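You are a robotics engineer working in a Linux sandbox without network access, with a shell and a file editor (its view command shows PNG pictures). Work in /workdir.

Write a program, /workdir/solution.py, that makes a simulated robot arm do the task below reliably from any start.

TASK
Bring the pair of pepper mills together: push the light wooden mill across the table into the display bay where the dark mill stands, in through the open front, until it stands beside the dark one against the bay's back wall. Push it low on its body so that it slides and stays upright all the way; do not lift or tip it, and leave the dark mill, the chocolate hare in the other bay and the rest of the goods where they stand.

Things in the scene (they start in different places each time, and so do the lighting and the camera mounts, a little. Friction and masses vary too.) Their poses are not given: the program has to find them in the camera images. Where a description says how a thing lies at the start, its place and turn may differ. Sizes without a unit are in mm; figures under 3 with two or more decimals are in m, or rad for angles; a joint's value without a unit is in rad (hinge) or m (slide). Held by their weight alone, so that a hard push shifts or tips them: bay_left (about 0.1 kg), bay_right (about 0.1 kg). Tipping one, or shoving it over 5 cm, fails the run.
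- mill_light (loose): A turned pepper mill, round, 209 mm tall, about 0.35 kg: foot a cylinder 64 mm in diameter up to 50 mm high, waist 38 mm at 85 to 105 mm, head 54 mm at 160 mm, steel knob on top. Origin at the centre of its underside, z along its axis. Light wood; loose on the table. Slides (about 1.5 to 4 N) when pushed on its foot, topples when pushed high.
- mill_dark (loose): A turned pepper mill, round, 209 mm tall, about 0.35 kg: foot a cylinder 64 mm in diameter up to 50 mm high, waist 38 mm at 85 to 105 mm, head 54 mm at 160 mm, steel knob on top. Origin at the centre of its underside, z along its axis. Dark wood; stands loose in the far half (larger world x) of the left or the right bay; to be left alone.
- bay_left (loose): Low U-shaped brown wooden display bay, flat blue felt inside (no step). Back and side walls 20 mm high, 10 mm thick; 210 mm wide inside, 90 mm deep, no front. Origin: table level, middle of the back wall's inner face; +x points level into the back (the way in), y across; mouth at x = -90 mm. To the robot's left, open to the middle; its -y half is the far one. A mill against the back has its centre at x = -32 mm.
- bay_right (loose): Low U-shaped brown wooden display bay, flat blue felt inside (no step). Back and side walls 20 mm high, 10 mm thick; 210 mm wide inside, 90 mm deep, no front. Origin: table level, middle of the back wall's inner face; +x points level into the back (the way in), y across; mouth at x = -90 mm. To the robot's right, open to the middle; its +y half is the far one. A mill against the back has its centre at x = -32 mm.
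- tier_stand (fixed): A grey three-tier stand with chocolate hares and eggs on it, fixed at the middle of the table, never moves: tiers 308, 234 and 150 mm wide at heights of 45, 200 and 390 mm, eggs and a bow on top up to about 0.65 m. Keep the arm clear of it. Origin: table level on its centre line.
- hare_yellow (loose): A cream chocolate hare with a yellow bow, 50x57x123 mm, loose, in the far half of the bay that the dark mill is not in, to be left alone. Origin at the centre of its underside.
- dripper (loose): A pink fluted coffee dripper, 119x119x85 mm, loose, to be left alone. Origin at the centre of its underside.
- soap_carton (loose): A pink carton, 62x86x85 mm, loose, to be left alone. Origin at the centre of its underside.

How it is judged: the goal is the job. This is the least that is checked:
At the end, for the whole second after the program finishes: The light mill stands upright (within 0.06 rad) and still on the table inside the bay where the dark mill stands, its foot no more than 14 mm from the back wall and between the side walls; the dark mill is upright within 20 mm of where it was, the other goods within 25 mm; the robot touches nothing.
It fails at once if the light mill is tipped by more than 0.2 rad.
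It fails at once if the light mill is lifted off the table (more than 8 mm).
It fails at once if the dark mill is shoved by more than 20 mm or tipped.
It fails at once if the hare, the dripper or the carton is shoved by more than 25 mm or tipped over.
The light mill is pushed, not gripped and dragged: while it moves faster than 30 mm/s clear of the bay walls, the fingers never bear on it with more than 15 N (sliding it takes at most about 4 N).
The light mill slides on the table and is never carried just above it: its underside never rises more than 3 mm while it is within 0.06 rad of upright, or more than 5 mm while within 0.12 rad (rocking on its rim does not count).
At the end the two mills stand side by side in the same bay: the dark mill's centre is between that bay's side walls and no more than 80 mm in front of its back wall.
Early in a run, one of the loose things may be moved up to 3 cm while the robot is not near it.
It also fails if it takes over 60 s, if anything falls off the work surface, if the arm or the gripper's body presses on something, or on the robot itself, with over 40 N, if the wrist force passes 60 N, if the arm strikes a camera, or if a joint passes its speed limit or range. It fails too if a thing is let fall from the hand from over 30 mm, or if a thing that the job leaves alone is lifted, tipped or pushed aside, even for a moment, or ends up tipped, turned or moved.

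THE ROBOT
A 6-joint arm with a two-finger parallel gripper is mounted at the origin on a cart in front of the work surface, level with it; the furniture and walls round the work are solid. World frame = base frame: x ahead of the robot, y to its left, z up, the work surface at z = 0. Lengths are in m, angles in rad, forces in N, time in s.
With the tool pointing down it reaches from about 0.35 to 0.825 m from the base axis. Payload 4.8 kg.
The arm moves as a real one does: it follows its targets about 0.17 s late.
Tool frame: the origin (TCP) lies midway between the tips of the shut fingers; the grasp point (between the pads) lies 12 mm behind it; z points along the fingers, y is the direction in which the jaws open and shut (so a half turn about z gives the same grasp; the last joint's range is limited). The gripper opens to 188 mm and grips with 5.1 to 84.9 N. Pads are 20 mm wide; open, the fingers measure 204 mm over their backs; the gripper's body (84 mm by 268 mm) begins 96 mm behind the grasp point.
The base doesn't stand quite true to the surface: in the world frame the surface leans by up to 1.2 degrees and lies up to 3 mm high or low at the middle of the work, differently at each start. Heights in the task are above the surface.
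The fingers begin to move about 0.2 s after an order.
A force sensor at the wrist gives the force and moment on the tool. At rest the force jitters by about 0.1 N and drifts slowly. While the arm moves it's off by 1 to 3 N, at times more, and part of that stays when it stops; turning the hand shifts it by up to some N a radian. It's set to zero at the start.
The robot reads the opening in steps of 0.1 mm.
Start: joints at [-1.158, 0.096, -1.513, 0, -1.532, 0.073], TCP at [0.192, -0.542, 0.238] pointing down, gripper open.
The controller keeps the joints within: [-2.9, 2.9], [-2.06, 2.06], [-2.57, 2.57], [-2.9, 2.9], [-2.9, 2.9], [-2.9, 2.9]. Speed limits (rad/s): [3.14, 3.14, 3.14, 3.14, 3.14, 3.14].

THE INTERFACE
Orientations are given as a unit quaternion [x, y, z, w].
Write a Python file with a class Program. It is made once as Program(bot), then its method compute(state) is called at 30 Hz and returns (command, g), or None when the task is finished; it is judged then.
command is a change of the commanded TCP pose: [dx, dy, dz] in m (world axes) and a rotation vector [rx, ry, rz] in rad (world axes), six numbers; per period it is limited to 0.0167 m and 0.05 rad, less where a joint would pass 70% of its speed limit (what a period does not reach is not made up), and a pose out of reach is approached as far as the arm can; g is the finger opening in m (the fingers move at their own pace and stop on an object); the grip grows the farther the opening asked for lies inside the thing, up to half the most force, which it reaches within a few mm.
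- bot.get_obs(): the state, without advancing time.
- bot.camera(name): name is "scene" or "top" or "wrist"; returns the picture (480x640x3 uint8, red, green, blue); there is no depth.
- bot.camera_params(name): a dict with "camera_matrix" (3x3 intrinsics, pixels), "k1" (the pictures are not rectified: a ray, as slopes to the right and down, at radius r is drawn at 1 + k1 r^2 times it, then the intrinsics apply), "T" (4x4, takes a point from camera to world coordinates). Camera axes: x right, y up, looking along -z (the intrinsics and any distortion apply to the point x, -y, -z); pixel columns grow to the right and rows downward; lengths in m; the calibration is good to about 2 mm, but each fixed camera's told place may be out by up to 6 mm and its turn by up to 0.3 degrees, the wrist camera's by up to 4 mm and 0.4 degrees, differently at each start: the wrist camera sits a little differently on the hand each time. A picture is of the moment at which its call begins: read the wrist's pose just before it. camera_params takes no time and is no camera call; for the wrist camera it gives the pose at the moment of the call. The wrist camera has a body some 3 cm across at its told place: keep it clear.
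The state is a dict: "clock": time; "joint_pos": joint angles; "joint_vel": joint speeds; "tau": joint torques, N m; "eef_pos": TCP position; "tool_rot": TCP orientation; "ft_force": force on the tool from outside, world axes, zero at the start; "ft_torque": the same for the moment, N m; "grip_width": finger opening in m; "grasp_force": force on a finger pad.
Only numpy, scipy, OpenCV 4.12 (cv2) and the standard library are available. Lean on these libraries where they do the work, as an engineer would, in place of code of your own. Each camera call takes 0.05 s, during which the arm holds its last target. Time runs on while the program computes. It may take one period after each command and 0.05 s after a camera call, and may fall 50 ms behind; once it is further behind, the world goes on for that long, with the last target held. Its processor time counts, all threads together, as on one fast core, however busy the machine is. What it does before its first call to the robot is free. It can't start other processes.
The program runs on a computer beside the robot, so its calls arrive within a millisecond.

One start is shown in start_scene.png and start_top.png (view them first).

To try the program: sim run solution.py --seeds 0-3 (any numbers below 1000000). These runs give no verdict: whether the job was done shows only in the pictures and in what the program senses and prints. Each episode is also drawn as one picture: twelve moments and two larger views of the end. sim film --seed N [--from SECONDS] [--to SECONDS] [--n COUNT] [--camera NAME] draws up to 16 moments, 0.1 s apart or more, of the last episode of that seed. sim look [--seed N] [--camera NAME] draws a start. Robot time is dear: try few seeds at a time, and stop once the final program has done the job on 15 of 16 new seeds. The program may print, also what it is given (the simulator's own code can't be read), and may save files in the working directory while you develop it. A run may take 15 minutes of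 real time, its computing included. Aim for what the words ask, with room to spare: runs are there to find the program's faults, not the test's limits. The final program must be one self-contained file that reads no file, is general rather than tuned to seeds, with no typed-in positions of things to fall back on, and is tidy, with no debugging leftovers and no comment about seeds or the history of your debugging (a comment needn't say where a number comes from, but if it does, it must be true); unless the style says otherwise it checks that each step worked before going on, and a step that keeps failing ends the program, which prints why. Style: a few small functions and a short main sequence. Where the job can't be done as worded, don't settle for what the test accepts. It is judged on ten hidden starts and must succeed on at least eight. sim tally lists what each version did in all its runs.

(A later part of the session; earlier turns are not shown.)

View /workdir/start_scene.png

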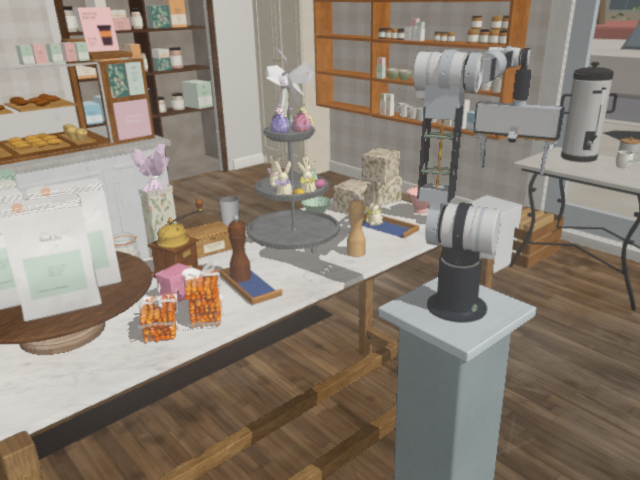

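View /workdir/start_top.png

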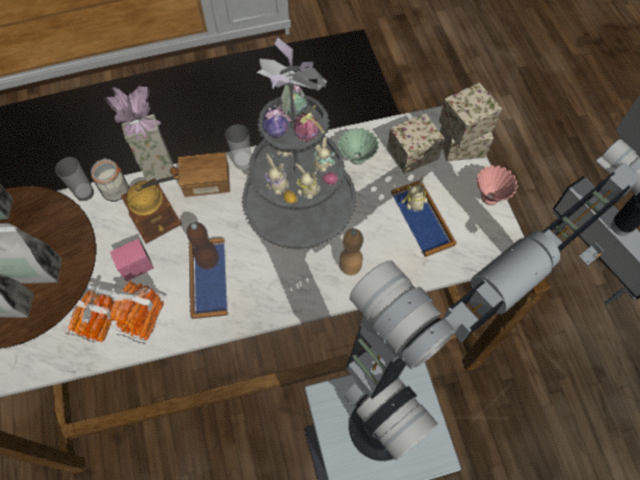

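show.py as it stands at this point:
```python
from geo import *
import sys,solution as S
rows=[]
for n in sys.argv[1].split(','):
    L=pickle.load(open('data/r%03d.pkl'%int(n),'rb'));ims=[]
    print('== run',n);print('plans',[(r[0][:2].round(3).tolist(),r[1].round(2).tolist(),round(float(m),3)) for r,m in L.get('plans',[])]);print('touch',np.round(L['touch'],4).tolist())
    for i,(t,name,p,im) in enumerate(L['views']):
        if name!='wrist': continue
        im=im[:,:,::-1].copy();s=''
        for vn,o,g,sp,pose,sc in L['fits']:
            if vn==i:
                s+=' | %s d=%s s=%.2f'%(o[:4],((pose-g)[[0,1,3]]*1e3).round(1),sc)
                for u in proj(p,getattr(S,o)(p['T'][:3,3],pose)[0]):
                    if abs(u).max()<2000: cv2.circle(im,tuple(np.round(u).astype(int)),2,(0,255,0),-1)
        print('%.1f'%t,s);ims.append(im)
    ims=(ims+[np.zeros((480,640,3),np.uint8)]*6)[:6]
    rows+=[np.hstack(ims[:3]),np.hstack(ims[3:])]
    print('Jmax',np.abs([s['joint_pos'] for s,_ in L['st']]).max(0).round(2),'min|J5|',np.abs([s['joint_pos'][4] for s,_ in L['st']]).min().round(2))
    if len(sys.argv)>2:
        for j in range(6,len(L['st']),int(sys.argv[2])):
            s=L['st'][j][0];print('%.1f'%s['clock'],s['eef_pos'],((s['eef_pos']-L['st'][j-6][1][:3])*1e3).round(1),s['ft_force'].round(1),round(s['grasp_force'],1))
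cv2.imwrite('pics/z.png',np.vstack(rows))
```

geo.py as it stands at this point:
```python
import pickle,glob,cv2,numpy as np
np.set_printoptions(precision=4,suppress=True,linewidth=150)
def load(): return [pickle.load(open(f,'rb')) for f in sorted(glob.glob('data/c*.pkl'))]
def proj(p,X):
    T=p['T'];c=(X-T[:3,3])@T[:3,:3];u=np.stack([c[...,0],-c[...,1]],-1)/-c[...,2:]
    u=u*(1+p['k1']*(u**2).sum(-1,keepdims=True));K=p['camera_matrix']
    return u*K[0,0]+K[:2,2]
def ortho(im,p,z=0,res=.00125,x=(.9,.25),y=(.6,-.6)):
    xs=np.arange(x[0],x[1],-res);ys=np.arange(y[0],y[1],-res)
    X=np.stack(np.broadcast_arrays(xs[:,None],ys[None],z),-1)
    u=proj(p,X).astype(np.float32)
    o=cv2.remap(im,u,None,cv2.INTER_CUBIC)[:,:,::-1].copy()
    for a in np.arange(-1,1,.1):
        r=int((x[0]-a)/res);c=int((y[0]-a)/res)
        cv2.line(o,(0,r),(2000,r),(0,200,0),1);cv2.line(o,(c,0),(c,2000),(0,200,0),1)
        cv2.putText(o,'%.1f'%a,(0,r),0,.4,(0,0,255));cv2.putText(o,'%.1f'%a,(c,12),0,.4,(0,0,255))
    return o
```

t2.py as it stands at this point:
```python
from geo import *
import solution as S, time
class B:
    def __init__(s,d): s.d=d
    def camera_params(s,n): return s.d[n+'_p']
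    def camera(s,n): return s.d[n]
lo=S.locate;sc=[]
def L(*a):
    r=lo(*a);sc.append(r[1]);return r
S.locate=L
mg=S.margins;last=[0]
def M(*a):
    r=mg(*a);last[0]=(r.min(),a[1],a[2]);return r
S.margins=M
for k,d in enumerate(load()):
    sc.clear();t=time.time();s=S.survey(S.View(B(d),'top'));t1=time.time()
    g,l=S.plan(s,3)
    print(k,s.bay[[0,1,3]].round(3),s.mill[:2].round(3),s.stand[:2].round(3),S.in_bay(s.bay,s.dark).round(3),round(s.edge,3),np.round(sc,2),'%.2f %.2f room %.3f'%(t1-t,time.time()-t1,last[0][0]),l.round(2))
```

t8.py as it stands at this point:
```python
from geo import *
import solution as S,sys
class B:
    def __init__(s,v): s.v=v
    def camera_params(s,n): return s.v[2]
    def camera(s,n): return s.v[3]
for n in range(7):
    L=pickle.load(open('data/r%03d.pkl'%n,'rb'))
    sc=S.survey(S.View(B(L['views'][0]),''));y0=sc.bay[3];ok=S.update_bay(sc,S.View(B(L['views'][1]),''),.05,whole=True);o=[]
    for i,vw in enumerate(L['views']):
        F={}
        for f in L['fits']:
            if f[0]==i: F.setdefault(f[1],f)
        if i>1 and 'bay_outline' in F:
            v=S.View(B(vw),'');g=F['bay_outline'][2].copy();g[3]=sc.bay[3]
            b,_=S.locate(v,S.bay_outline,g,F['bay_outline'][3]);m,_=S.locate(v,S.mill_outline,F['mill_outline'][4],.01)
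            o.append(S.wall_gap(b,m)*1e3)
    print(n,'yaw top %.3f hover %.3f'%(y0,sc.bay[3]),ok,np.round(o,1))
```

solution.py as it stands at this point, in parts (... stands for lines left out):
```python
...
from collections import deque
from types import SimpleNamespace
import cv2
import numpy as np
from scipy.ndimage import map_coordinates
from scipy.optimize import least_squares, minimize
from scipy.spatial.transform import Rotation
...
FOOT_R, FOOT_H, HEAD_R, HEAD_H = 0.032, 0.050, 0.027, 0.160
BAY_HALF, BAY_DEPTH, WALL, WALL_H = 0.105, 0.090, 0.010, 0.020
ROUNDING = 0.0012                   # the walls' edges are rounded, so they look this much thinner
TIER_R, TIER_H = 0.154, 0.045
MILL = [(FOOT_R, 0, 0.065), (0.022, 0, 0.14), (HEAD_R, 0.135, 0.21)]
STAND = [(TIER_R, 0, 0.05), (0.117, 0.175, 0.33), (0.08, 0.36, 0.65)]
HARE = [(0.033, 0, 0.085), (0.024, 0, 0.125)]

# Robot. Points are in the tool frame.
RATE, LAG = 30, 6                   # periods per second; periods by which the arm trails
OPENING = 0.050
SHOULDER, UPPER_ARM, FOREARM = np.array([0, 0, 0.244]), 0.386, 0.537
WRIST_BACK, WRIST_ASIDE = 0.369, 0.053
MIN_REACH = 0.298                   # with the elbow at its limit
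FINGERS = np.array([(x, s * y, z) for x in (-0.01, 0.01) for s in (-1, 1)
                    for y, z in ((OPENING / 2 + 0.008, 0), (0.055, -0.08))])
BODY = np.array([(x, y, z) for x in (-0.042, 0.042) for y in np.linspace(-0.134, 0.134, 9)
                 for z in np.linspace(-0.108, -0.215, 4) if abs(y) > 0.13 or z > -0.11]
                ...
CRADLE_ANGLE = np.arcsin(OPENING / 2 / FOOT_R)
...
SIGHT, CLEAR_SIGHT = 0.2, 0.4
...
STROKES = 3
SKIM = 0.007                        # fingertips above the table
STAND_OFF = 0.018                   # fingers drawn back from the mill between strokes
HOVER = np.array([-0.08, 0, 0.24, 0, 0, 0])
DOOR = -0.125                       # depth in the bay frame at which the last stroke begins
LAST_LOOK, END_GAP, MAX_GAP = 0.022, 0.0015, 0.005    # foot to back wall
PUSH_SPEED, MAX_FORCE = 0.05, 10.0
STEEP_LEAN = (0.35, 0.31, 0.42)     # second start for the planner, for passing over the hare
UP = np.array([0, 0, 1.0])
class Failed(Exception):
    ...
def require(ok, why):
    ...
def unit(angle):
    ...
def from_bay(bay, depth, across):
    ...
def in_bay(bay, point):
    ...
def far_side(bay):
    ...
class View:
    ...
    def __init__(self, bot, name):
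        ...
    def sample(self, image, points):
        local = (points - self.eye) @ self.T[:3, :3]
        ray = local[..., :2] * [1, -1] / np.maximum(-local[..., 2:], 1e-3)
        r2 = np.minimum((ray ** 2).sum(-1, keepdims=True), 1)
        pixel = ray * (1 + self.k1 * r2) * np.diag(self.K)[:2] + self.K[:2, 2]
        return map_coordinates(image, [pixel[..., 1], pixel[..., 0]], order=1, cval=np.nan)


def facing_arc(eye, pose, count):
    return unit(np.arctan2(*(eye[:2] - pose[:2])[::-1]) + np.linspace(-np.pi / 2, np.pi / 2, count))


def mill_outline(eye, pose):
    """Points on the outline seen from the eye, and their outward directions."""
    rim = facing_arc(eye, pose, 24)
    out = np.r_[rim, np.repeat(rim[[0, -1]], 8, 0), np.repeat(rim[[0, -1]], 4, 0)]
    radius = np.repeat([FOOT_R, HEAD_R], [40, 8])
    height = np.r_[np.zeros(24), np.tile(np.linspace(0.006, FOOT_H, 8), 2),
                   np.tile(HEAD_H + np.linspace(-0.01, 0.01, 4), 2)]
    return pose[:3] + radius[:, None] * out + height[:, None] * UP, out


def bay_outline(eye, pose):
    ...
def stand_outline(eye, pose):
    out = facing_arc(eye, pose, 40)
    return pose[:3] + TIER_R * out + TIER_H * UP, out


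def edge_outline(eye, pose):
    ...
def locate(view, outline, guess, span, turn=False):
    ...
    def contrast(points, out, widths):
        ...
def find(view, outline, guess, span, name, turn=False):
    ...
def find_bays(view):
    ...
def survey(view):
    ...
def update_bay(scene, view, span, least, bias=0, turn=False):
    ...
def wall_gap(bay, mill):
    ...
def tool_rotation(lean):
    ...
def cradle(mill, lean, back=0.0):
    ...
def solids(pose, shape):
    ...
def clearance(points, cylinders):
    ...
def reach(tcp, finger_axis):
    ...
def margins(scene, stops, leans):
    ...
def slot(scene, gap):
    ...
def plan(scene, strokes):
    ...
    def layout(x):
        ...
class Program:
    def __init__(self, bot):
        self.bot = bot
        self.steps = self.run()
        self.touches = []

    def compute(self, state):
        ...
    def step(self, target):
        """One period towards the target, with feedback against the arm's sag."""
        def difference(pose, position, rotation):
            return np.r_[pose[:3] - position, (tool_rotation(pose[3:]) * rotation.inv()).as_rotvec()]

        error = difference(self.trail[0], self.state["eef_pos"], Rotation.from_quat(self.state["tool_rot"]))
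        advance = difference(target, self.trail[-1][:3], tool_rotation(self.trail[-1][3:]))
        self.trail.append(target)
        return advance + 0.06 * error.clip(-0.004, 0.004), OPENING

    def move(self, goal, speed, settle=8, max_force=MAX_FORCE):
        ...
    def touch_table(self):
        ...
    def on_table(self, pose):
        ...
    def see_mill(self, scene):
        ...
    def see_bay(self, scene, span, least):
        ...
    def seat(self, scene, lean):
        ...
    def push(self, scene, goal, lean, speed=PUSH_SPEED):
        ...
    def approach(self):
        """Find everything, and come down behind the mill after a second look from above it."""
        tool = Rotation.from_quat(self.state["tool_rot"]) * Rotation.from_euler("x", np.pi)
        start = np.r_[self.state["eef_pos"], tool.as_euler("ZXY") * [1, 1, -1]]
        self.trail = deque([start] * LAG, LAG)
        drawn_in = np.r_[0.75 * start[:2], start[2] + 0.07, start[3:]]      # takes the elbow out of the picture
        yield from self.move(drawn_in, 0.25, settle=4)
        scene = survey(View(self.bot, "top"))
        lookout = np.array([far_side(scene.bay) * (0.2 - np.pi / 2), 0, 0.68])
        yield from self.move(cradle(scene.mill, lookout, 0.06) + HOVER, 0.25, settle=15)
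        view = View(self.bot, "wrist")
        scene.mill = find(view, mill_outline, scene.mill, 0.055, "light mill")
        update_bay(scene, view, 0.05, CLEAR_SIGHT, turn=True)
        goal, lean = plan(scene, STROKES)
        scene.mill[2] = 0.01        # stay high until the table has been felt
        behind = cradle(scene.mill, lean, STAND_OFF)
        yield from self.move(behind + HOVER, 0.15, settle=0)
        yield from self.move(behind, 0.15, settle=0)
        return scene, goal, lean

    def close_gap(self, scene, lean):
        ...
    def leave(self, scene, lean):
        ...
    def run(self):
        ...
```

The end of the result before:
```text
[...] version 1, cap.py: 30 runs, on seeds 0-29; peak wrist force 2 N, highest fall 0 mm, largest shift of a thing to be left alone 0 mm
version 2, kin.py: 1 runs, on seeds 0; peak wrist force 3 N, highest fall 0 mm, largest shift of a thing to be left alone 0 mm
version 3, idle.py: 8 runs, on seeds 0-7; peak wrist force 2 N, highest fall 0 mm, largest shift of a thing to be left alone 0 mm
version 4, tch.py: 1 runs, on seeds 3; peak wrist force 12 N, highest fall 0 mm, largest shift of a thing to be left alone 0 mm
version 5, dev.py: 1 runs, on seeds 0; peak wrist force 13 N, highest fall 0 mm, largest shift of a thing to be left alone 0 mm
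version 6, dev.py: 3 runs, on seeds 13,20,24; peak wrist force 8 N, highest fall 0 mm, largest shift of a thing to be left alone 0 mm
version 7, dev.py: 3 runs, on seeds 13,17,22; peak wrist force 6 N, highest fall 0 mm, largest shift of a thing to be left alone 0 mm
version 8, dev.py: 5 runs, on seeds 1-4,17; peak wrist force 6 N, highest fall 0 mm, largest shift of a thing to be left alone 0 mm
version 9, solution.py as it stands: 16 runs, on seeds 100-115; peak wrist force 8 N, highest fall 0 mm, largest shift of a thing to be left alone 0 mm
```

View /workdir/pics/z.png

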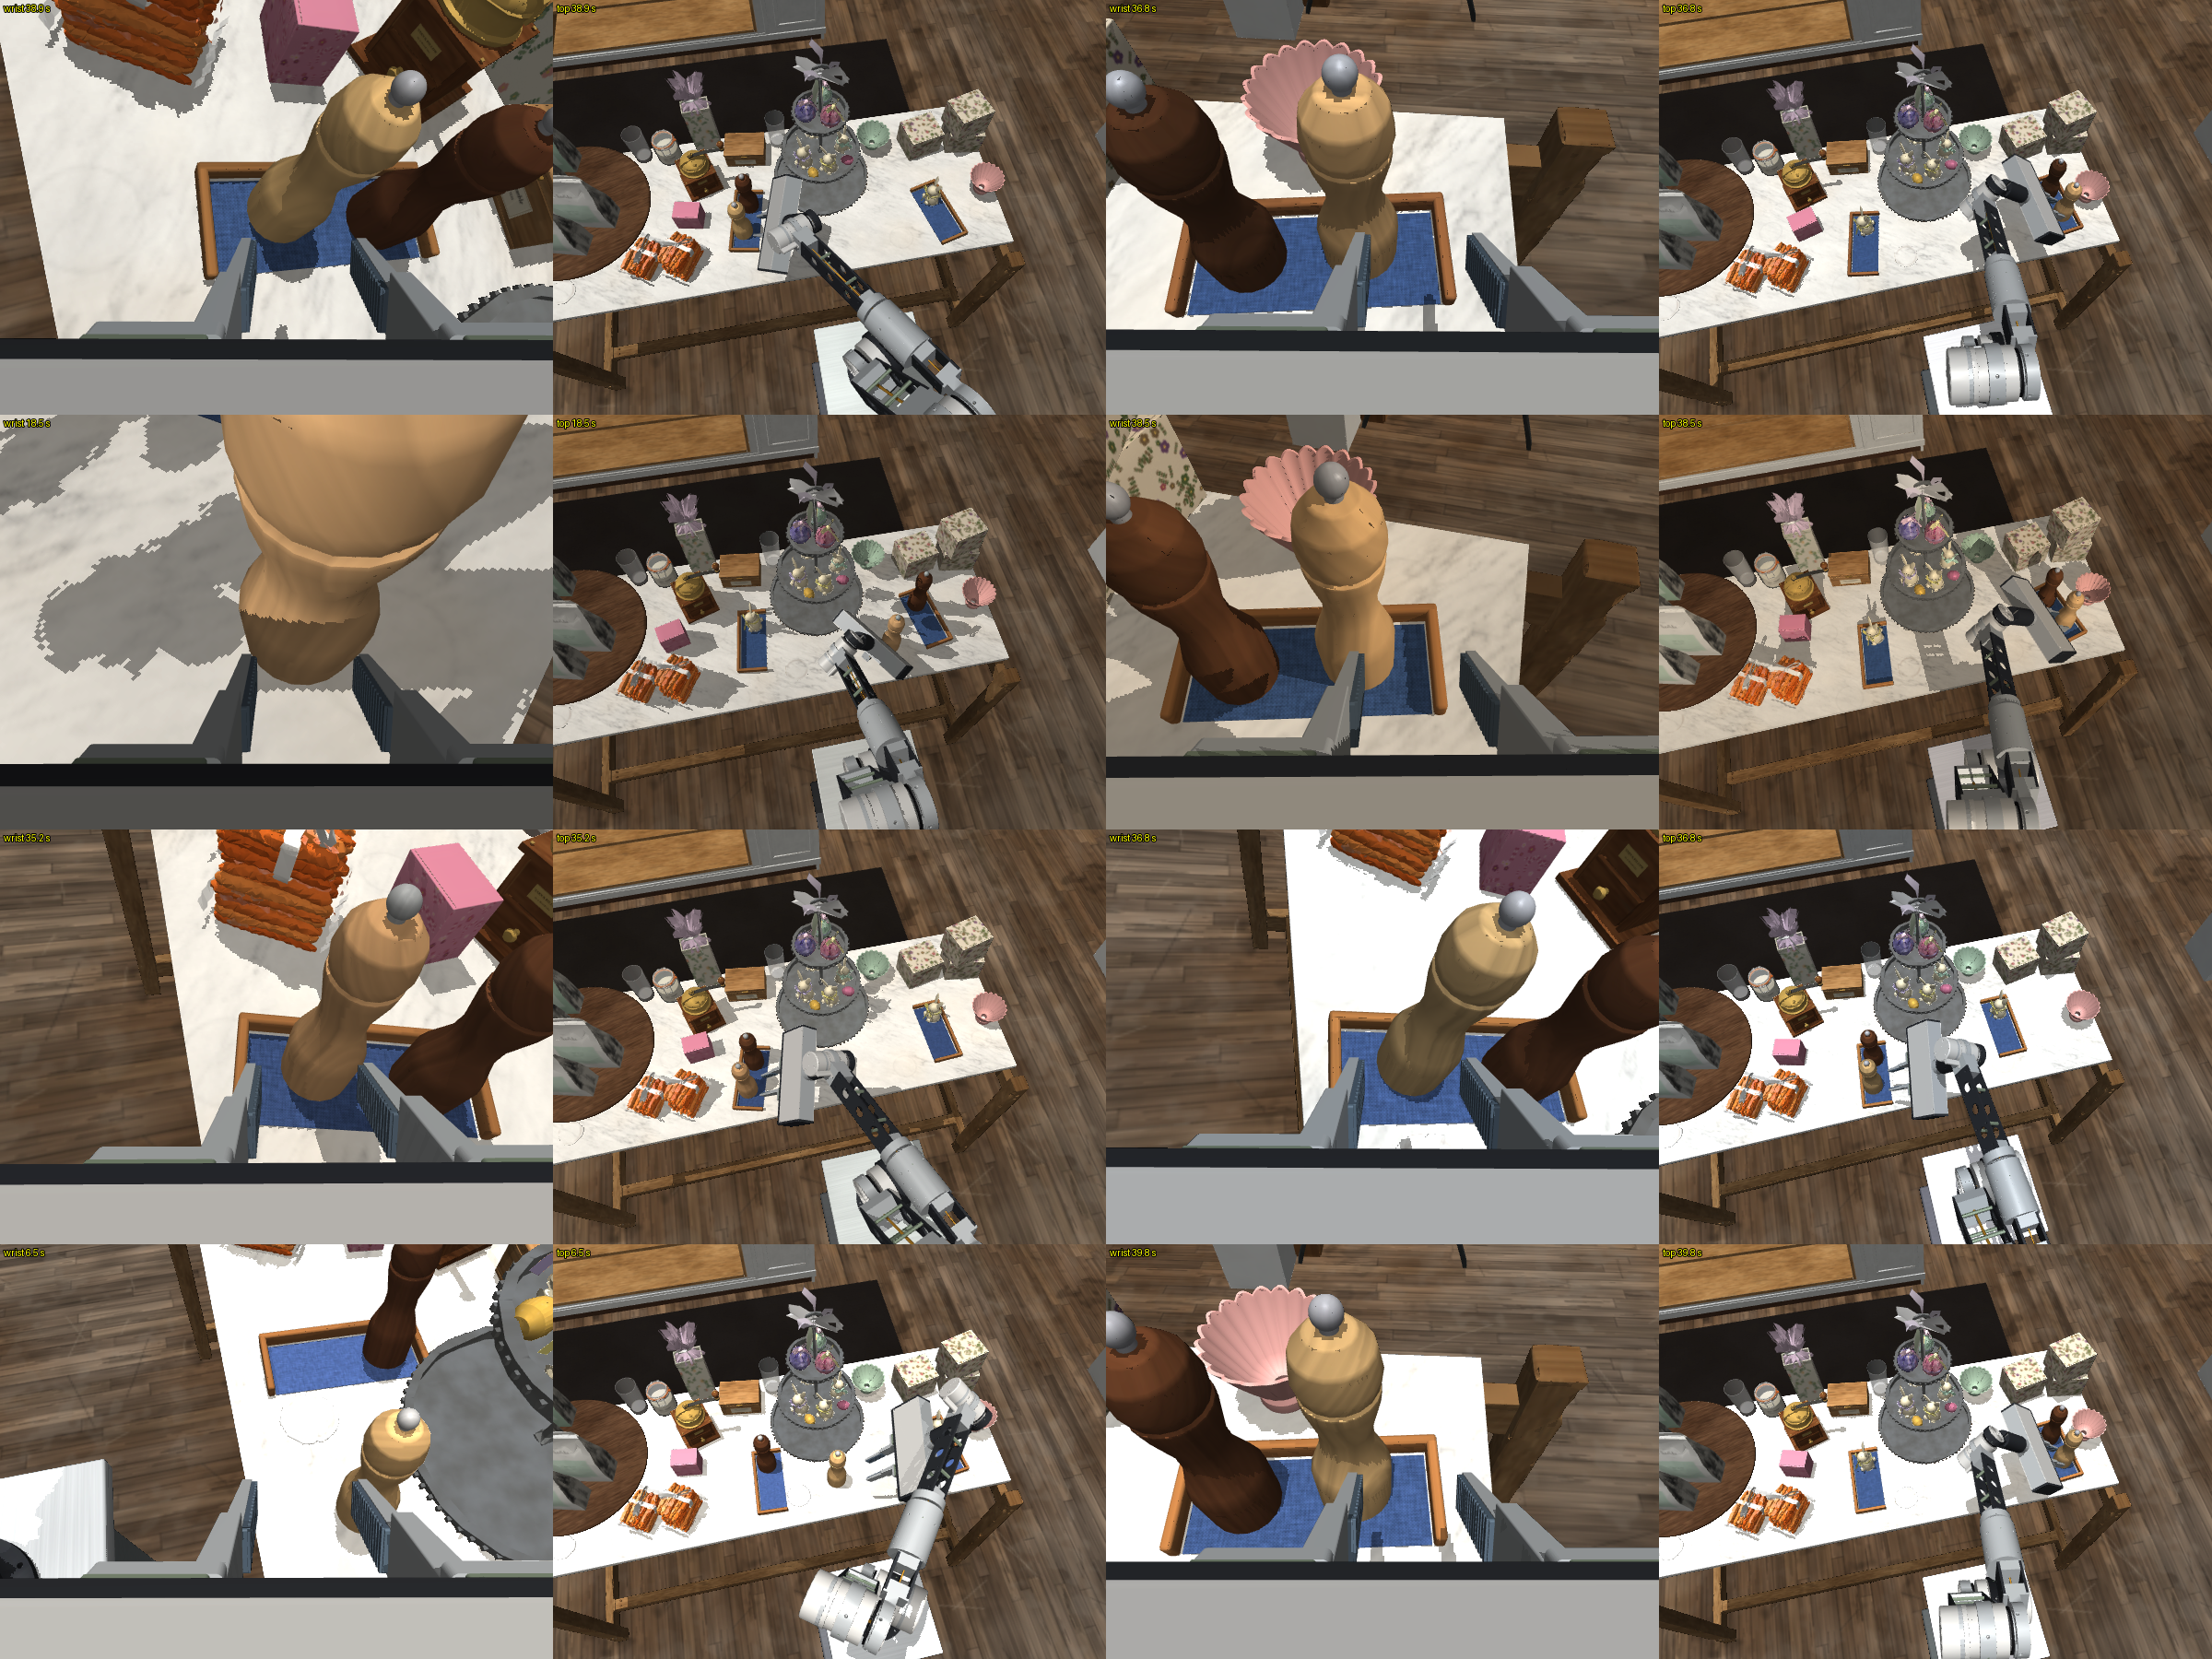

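```bash
cd /workdir; cat solution.py wrap.txt > dev.py; sim run dev.py --seeds 110-110 | grep -v drawn; sim run dev.py --seeds 114-114 | grep -v drawn; python3 show.py 12,13; python3 - <<'E'
from geo import *
import solution as S
L=pickle.load(open('data/r013.pkl','rb'))
t,_,p,im=L['views'][0];im=cv2.resize(im[:,:,::-1],None,fx=2,fy=2)
for vn,o,g,sp,pose,sc in L['fits']:
    print(vn,o,pose,round(sc,2))
    if vn==0:
        for u in proj(p,getattr(S,o)(p['T'][:3,3],pose)[0]): cv2.circle(im,tuple(np.round(2*u).astype(int)),1,(0,255,0),-1)
cv2.imwrite('pics/y.png',im)
E
```

View /workdir/pics/z.png

View /workdir/pics/y.png

```text
seed 110: ran (18.41 s, 0.74 s of it while the program computed)
  peaks (forces smoothed over 0.04 s; joint_speed as a share of its limit): {'wrist_N': 5.54, 'joint_speed': 0.51}
  printed:
    Stopped: the mill slipped out of the fingertips
    log 12
1 run
seed 114: ran (6.5 s, 0.73 s of it while the program computed)
  peaks (forces smoothed over 0.04 s; joint_speed as a share of its limit): {'wrist_N': 2.69, 'joint_speed': 0.35}
  printed:
    Stopped: no way for the hand past the stand and the goods
    log 13
1 run
== run 12
plans [([0.45, -0.174], [-0.99, 0.0, 0.5], 0.016)]
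touch [[0.3893, 0.0222, -0.0016]]
4.7  | mill d=[ 22.2 -17.    0. ] s=0.88 | bay_ d=[14.3  2.1  3.2] s=0.57 | mill d=[-0.4  0.1  0. ] s=0.66
12.9  | mill d=[-0.8  0.4  0. ] s=0.64
17.1  | mill d=[-6.5 11.4  0. ] s=0.52
Jmax [1.15 0.94 2.5  0.62 1.85 2.29] min|J5| 0.82
== run 13
plans []
touch []
4.6  | mill d=[52.4 25.6  0. ] s=0.54 | bay_ d=[ 6.7  2.4 13.6] s=0.72 | mill d=[-1.6  3.4  0. ] s=0.66
Jmax [1.16 0.77 2.13 0.63 1.79 1.96] min|J5| 1.53
0 bay_outline [ 0.4919 -0.4135  0.     -1.4499] 0.81
0 bay_outline [0.4835 0.2816 0.     1.5127] 0.85
0 mill_outline [ 0.5467 -0.3691  0.      0.    ] 0.47
0 mill_outline [0.546  0.2383 0.     0.    ] 0.86
0 mill_outline [0.4442 0.0475 0.     0.0314] 0.8
0 stand_outline [0.6499 0.0428 0.     0.0314] 0.53
0 edge_outline [ 0.3045 -0.129   0.      0.0314] 0.71
1 mill_outline [0.4966 0.0731 0.     0.0314] 0.54
1 bay_outline [0.4901 0.284  0.     1.5263] 0.72
1 mill_outline [0.5516 0.245  0.     0.    ] 0.66
```

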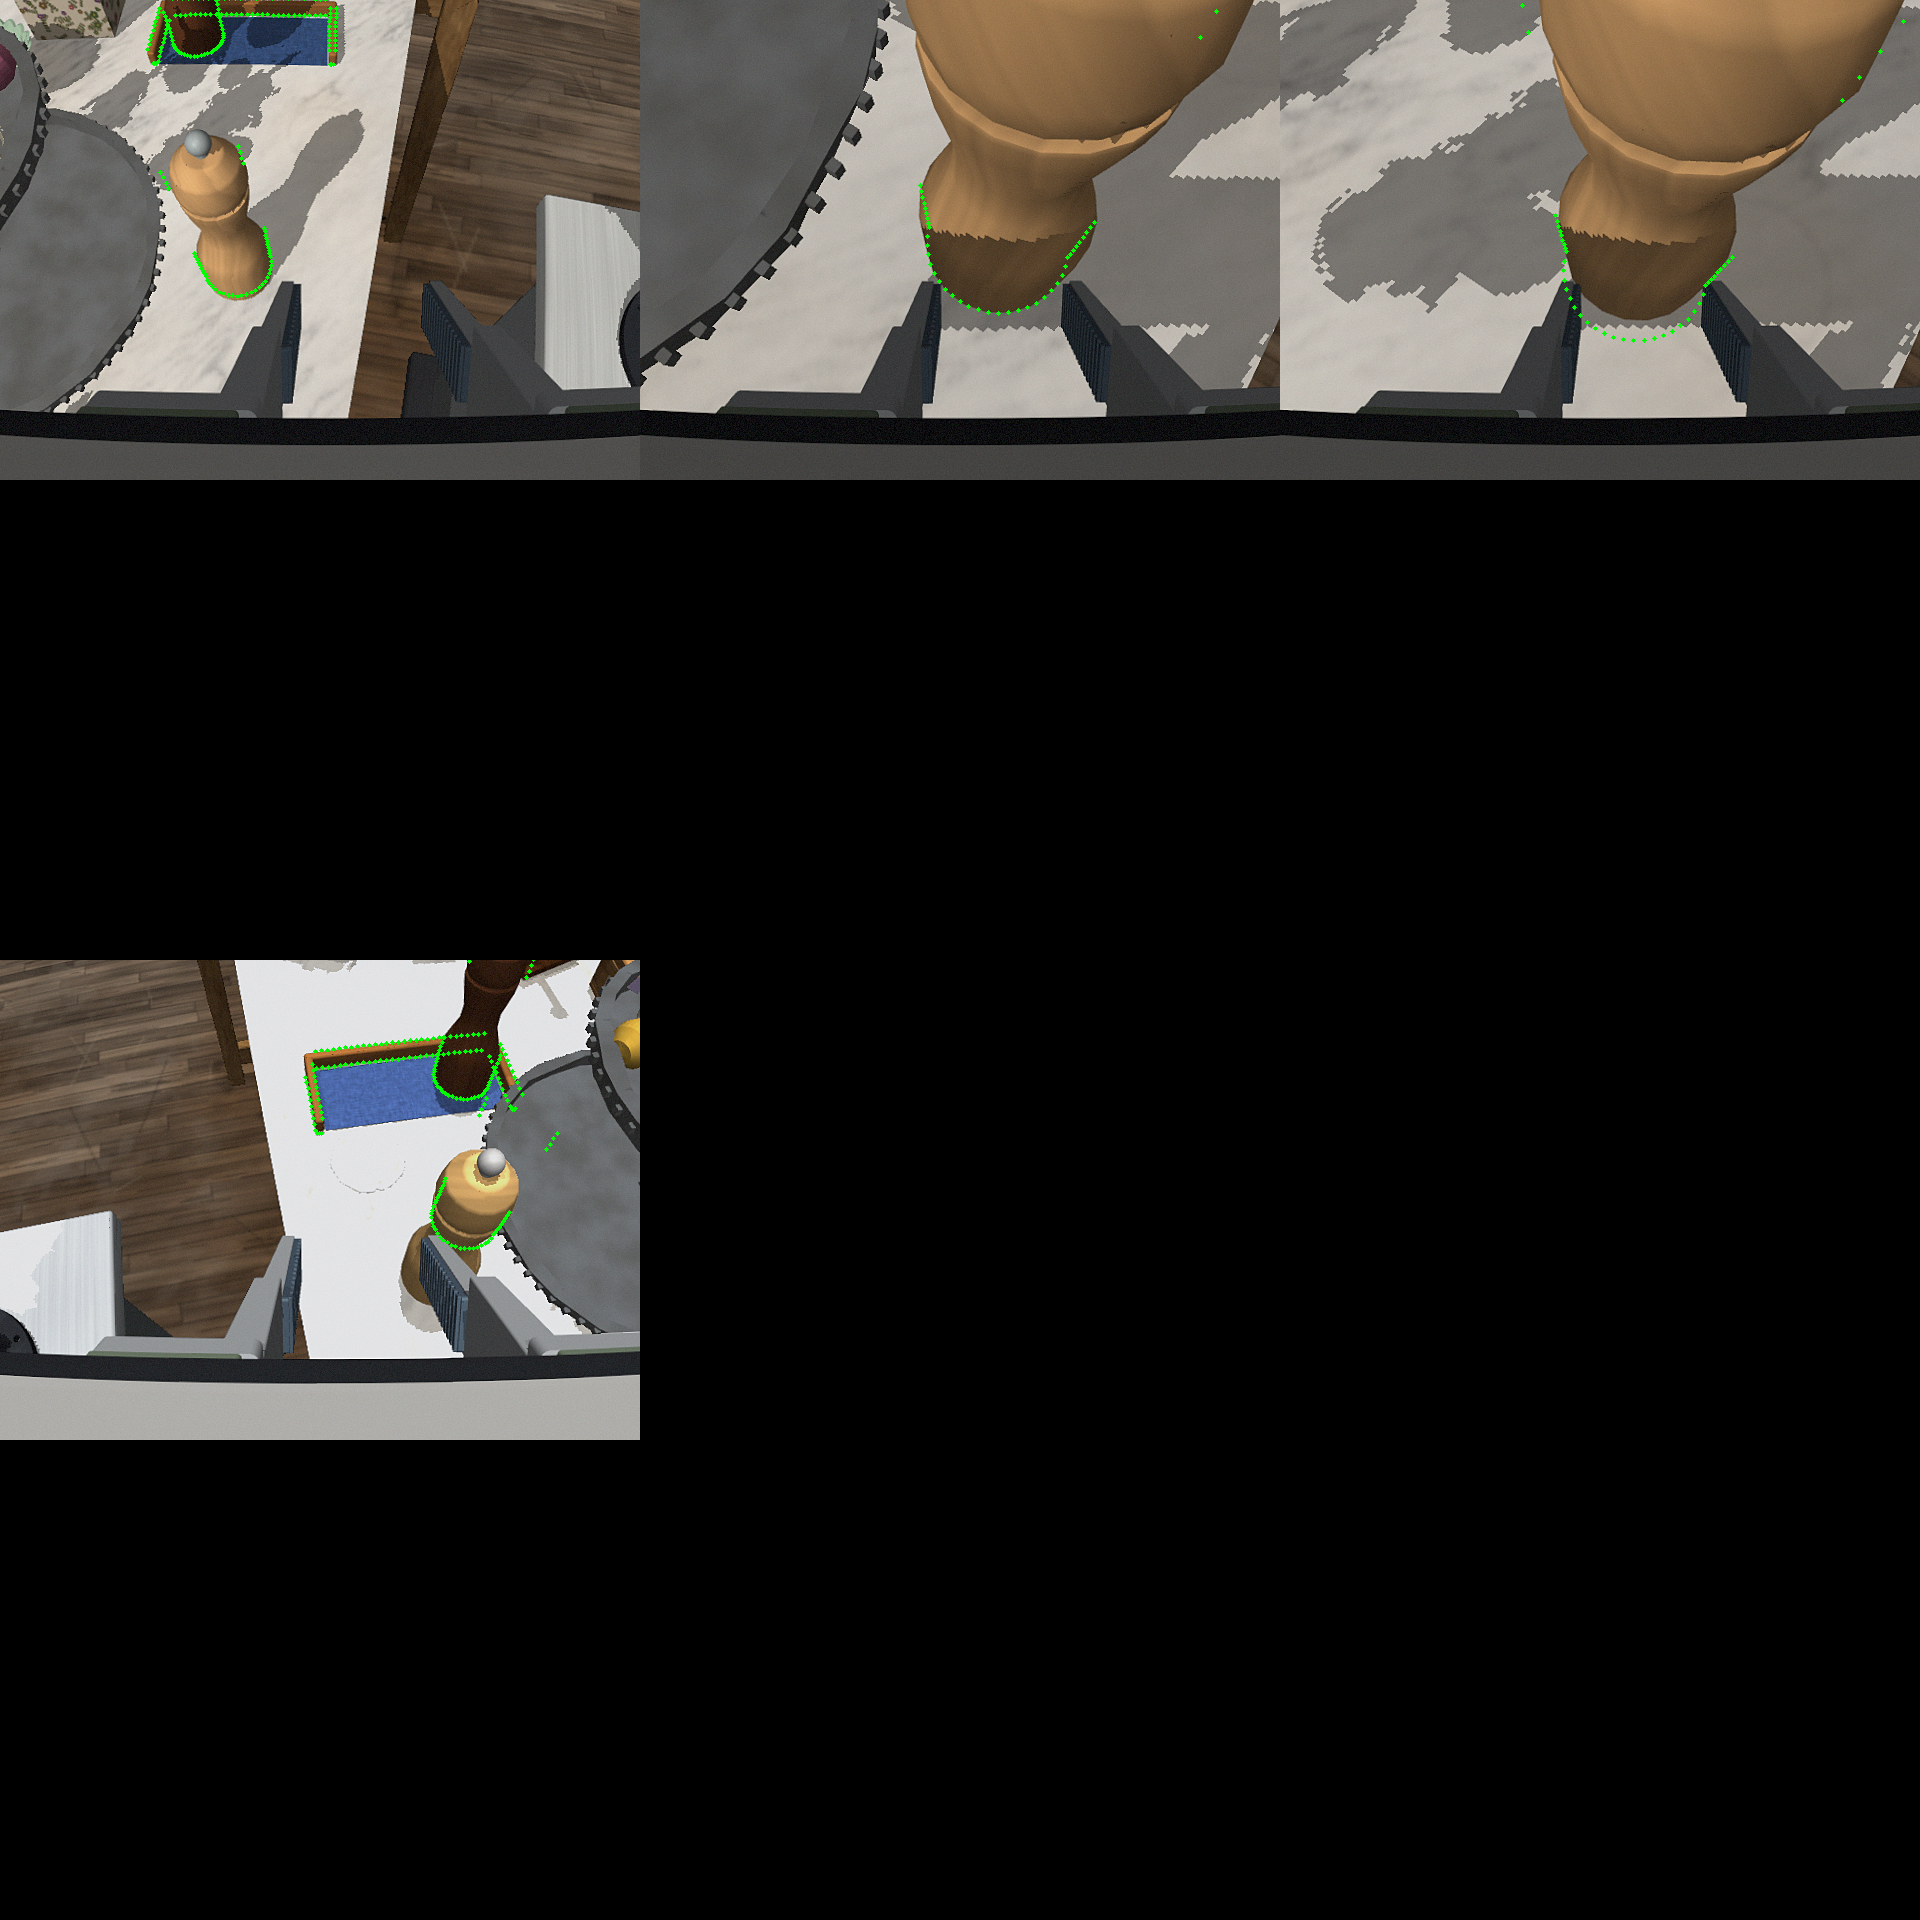

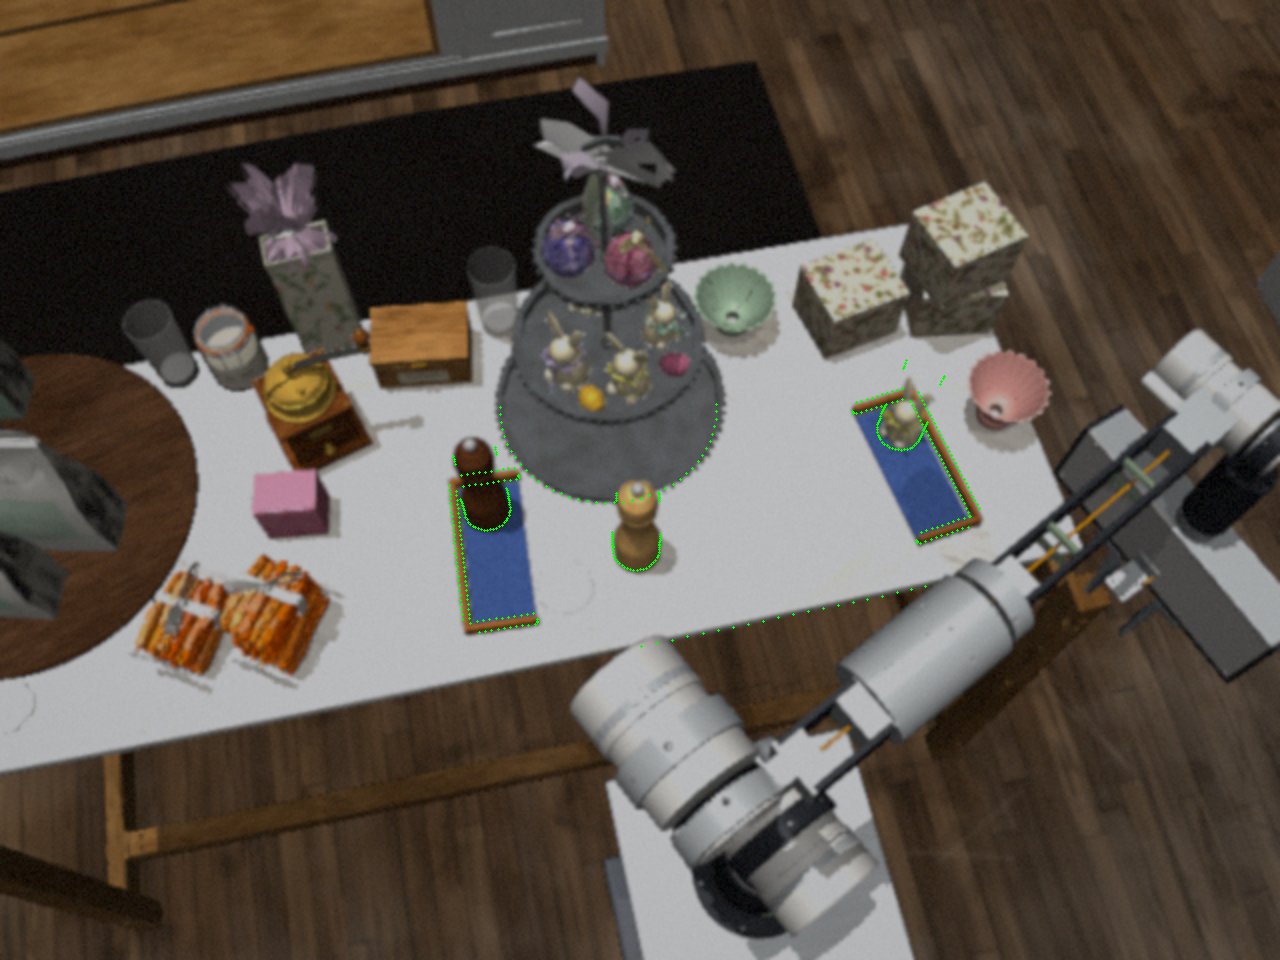

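```bash
cd /workdir; python3 - <<'E'
s=open('solution.py').read()
def rep(a,b):
    global s
    assert s.count(a)==1,a
    s=s.replace(a,b)
a=s.index("def facing_arc(");b=s.index("    radius = np.repeat")
s=s[:a]+'''def facing_arc(eye, pose, radius, count):
    """Outward directions of the part of an upright cylinder that is turned to the eye."""
    dx, dy = eye[:2] - pose[:2]
    half = np.arccos(min(radius / np.hypot(dx, dy), 0.9))
    return unit(np.arctan2(dy, dx) + np.linspace(-half, half, count))


def mill_outline(eye, pose):
    """Points on the outline seen from the eye, and their outward directions."""
    rim = facing_arc(eye, pose, FOOT_R, 24)
    out = np.r_[rim, np.repeat(rim[[0, -1]], 8, 0), np.repeat(facing_arc(eye, pose, HEAD_R, 2), 4, 0)]
'''+s[b:]
rep("facing_arc(eye, pose, 40)","facing_arc(eye, pose, TIER_R, 40)")
rep("error.clip(-0.004, 0.004), OPENING","error.clip(-0.004, 0.004), self.opening")
rep("        self.touches = []\n","        self.touches = []\n        self.opening = WIDE_OPEN        # the fingers stay out of the picture until the mill is found\n")
rep("OPENING = 0.050\n","OPENING, WIDE_OPEN = 0.050, 0.188\n")
rep("        goal, lean = plan(scene, STROKES)\n","        goal, lean = plan(scene, STROKES)\n        self.opening = OPENING\n")
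rep("        yield from self.move(behind + HOVER, 0.15, settle=0)\n","        yield from self.move(behind + HOVER, 0.15, settle=15)\n        require(abs(self.state[\"grip_width\"] - OPENING) < 0.003, \"the fingers did not close to the cradle's width\")\n")
open('solution.py','w').write(s)
E
cat > t10.py <<'E'
from geo import *
import solution as S,sys
class B:
    def __init__(s,v): s.v=v
    def camera_params(s,n): return s.v[2]
    def camera(s,n): return s.v[3]
T=[]
for n in range(14):
    L=pickle.load(open('data/r%03d.pkl'%n,'rb'));o=[];seen=set()
    for vn,on,g,sp,pose,sc in L['fits']:
        if vn==0 or on!='mill_outline' or vn in seen: continue
        seen.add(vn);vw=L['views'][vn];v=S.View(B(vw),'');p,c=S.locate(v,S.mill_outline,g,sp)
        o.append('%.1f,%.1f:%.2f'%(*((p-g)[:2]*1e3),c))
        if (n,vn) in((12,2),(12,3),(3,3),(5,8),(10,7),(9,5)):
            im=vw[3][:,:,::-1].copy()
            for u in proj(vw[2],S.mill_outline(v.eye,p)[0]):
                if abs(u).max()<2000: cv2.circle(im,tuple(np.round(u).astype(int)),1,(0,255,0),-1)
            T.append(im)
    print(n,'  '.join(o))
cv2.imwrite('pics/z.png',np.vstack([np.hstack(T[:3]),np.hstack(T[3:])]))
E
export OMP_NUM_THREADS=1; python3 t10.py; python3 t8.py; python3 t2.py | cut -c1-150 | awk '{print}' | sed -n '1,30p' | awk 'NR%3==1'
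```

View /workdir/pics/z.png

```text
0 -5.8,-12.4:0.63  -2.9,3.4:0.80  -2.7,3.3:0.72  -1.9,3.1:0.87  -1.9,3.1:0.87  -1.9,3.2:0.87  -2.0,3.7:0.95
1 0.9,-8.8:0.45  -1.8,3.7:0.66  3.5,-1.0:0.72  3.7,-3.3:0.73  2.9,-3.5:0.72  3.7,-2.0:0.65  3.1,-2.1:0.73
2 -4.4,-16.2:0.57  -0.1,-1.5:0.72  -1.1,0.8:0.76  -1.2,1.0:0.77  -1.3,0.9:0.68  -1.6,0.4:0.70  -1.4,1.1:0.81  -1.5,1.1:0.81  -1.5,2.2:0.78
3 -0.2,-39.8:0.59  2.2,-4.0:0.85  2.8,-1.2:0.85  2.8,-2.4:0.83  2.8,-1.7:0.79  2.5,-4.0:0.75  2.9,-2.3:0.90  3.3,-2.4:0.90  3.3,-3.2:0.90
4 -11.5,-25.2:0.63  -1.8,3.7:0.65  3.5,-1.0:0.71  3.5,-2.9:0.73  3.0,-3.3:0.72  3.7,-2.0:0.66  2.2,-2.5:0.75  2.5,-2.7:0.63  3.8,-2.7:0.74
5 7.5,-16.1:0.54  -0.0,2.1:0.70  1.5,-0.0:0.71  2.0,0.6:0.73  1.0,-0.3:0.75  1.1,0.1:0.68  0.3,-0.4:0.73  0.5,-0.4:0.65  0.5,-0.5:0.65  0.6,-0.4:0.65  0.6,-0.5:0.66  1.6,-0.7:0.79
6 17.0,-1.4:0.63  -0.3,1.8:0.67  2.4,-1.5:0.68  1.9,-1.2:0.79  1.4,-1.9:0.73  2.4,0.1:0.72  2.0,-2.1:0.79  1.3,-2.2:0.74  2.7,-1.4:0.91
7 7.5,-16.1:0.54  -0.2,2.1:0.70  1.4,-0.1:0.71  1.9,0.5:0.73  1.1,-0.3:0.75  1.1,0.0:0.69  0.3,-0.4:0.72  0.6,-0.5:0.65  1.6,-0.7:0.76
8 5.9,7.2:0.71  0.3,0.3:0.76  -2.7,3.1:0.76  -2.2,3.1:0.86  -3.3,2.9:0.79  -1.6,0.9:0.79  -0.5,3.6:0.80  -1.2,3.2:0.87  -1.7,4.1:0.83
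9 16.8,-1.2:0.88  -0.1,-1.8:0.81  -1.0,2.0:0.78  -0.8,1.2:0.76  -1.0,1.0:0.72  -0.9,1.1:0.74  -1.1,1.8:0.82  -1.1,1.8:0.82  -1.3,1.4:0.79
10 34.3,-6.6:0.49  -7.0,3.0:0.66  -1.5,-2.7:0.67  -1.9,-1.8:0.73  -4.0,-2.4:0.71  -2.5,-2.1:0.69  -3.2,-2.0:0.76  -2.8,-2.3:0.64  -3.1,-2.7:0.75
11 25.1,0.2:0.47  -0.9,3.8:0.65  1.0,1.4:0.70  3.1,0.4:0.74  2.0,0.1:0.70  2.3,0.7:0.68  1.7,-0.1:0.77  1.0,-0.3:0.68  2.0,-0.5:0.82
12 22.3,-17.0:0.88  -1.1,0.0:0.82  -3.2,3.0:0.85
13 51.5,27.0:0.62
0 [ 0.545 -0.364 -1.375] [0.433 0.011] [0.665 0.042] [-0.036  0.058] 0.318 [0.7  0.89 0.83 0.67 0.78 0.58 0.63] 0.47 0.65 room 0.027 [-1.35  0.16  0.6
3 [ 0.481 -0.409 -1.554] [0.436 0.056] [0.658 0.041] [-0.04   0.063] 0.312 [0.83 0.73 0.66 0.82 0.75 0.56 0.81] 0.32 1.08 room 0.020 [-1.04  0.    0.5
6 [ 0.526 -0.297 -1.496] [0.425 0.1  ] [0.664 0.045] [-0.045  0.064] 0.317 [0.83 0.69 0.58 0.68 0.59 0.59 0.66] 0.58 0.87 room 0.024 [-1.52  0.15  0.6
9 [0.518 0.392 1.355] [0.45  0.032] [0.666 0.047] [-0.042 -0.064] 0.321 [0.83 0.84 0.52 0.87 0.78 0.54 0.83] 0.57 0.75 room 0.024 [ 1.29 -0.17  0.69]
12 [0.469 0.317 1.564] [0.425 0.114] [0.658 0.056] [-0.042 -0.063] 0.31 [0.77 0.82 0.53 0.9  0.78 0.64 0.71] 0.37 0.89 room 0.028 [ 1.13 -0.    0.74]
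15 [0.548 0.323 1.461] [ 0.467 -0.03 ] [0.667 0.047] [-0.04 -0.06] 0.321 [0.72 0.74 0.49 0.69 0.63 0.5  0.5 ] 0.50 0.97 room 0.021 [ 1.54 -0.11  0.73]
18 [0.542 0.397 1.41 ] [ 0.466 -0.067] [0.658 0.042] [-0.044 -0.061] 0.312 [0.83 0.85 0.51 0.9  0.77 0.65 0.75] 0.50 0.97 room 0.024 [ 1.65 -0.16  0.6
21 [ 0.529 -0.427 -1.298] [ 0.449 -0.001] [0.658 0.04 ] [-0.043  0.057] 0.311 [0.85 0.53 0.7  0.52 0.77 0.48 0.62] 0.62 1.00 room 0.019 [-1.31  0.16  
24 [ 0.457 -0.305 -1.576] [ 0.466 -0.049] [0.653 0.055] [-0.036  0.059] 0.308 [0.88 0.74 0.68 0.81 0.47 0.6  0.69] 0.52 0.85 room 0.013 [-1.08  0.03  
27 [0.545 0.386 1.406] [ 0.444 -0.017] [0.664 0.045] [-0.043 -0.059] 0.318 [0.82 0.83 0.49 0.91 0.74 0.53 0.78] 0.32 0.56 room 0.026 [ 1.29 -0.16  0.6
Traceback (most recent call last):
  File "/workdir/t8.py", line 9, in <module>
    sc=S.survey(S.View(B(L['views'][0]),''));y0=sc.bay[3];ok=S.update_bay(sc,S.View(B(L['views'][1]),''),.05,whole=True);o=[]
                                                             ~~~~~~~~~~~~^^^^^^^^^^^^^^^^^^^^^^^^^^^^^^^^^^^^^^^^^^^^^^^
TypeError: update_bay() got an unexpected keyword argument 'whole'
```

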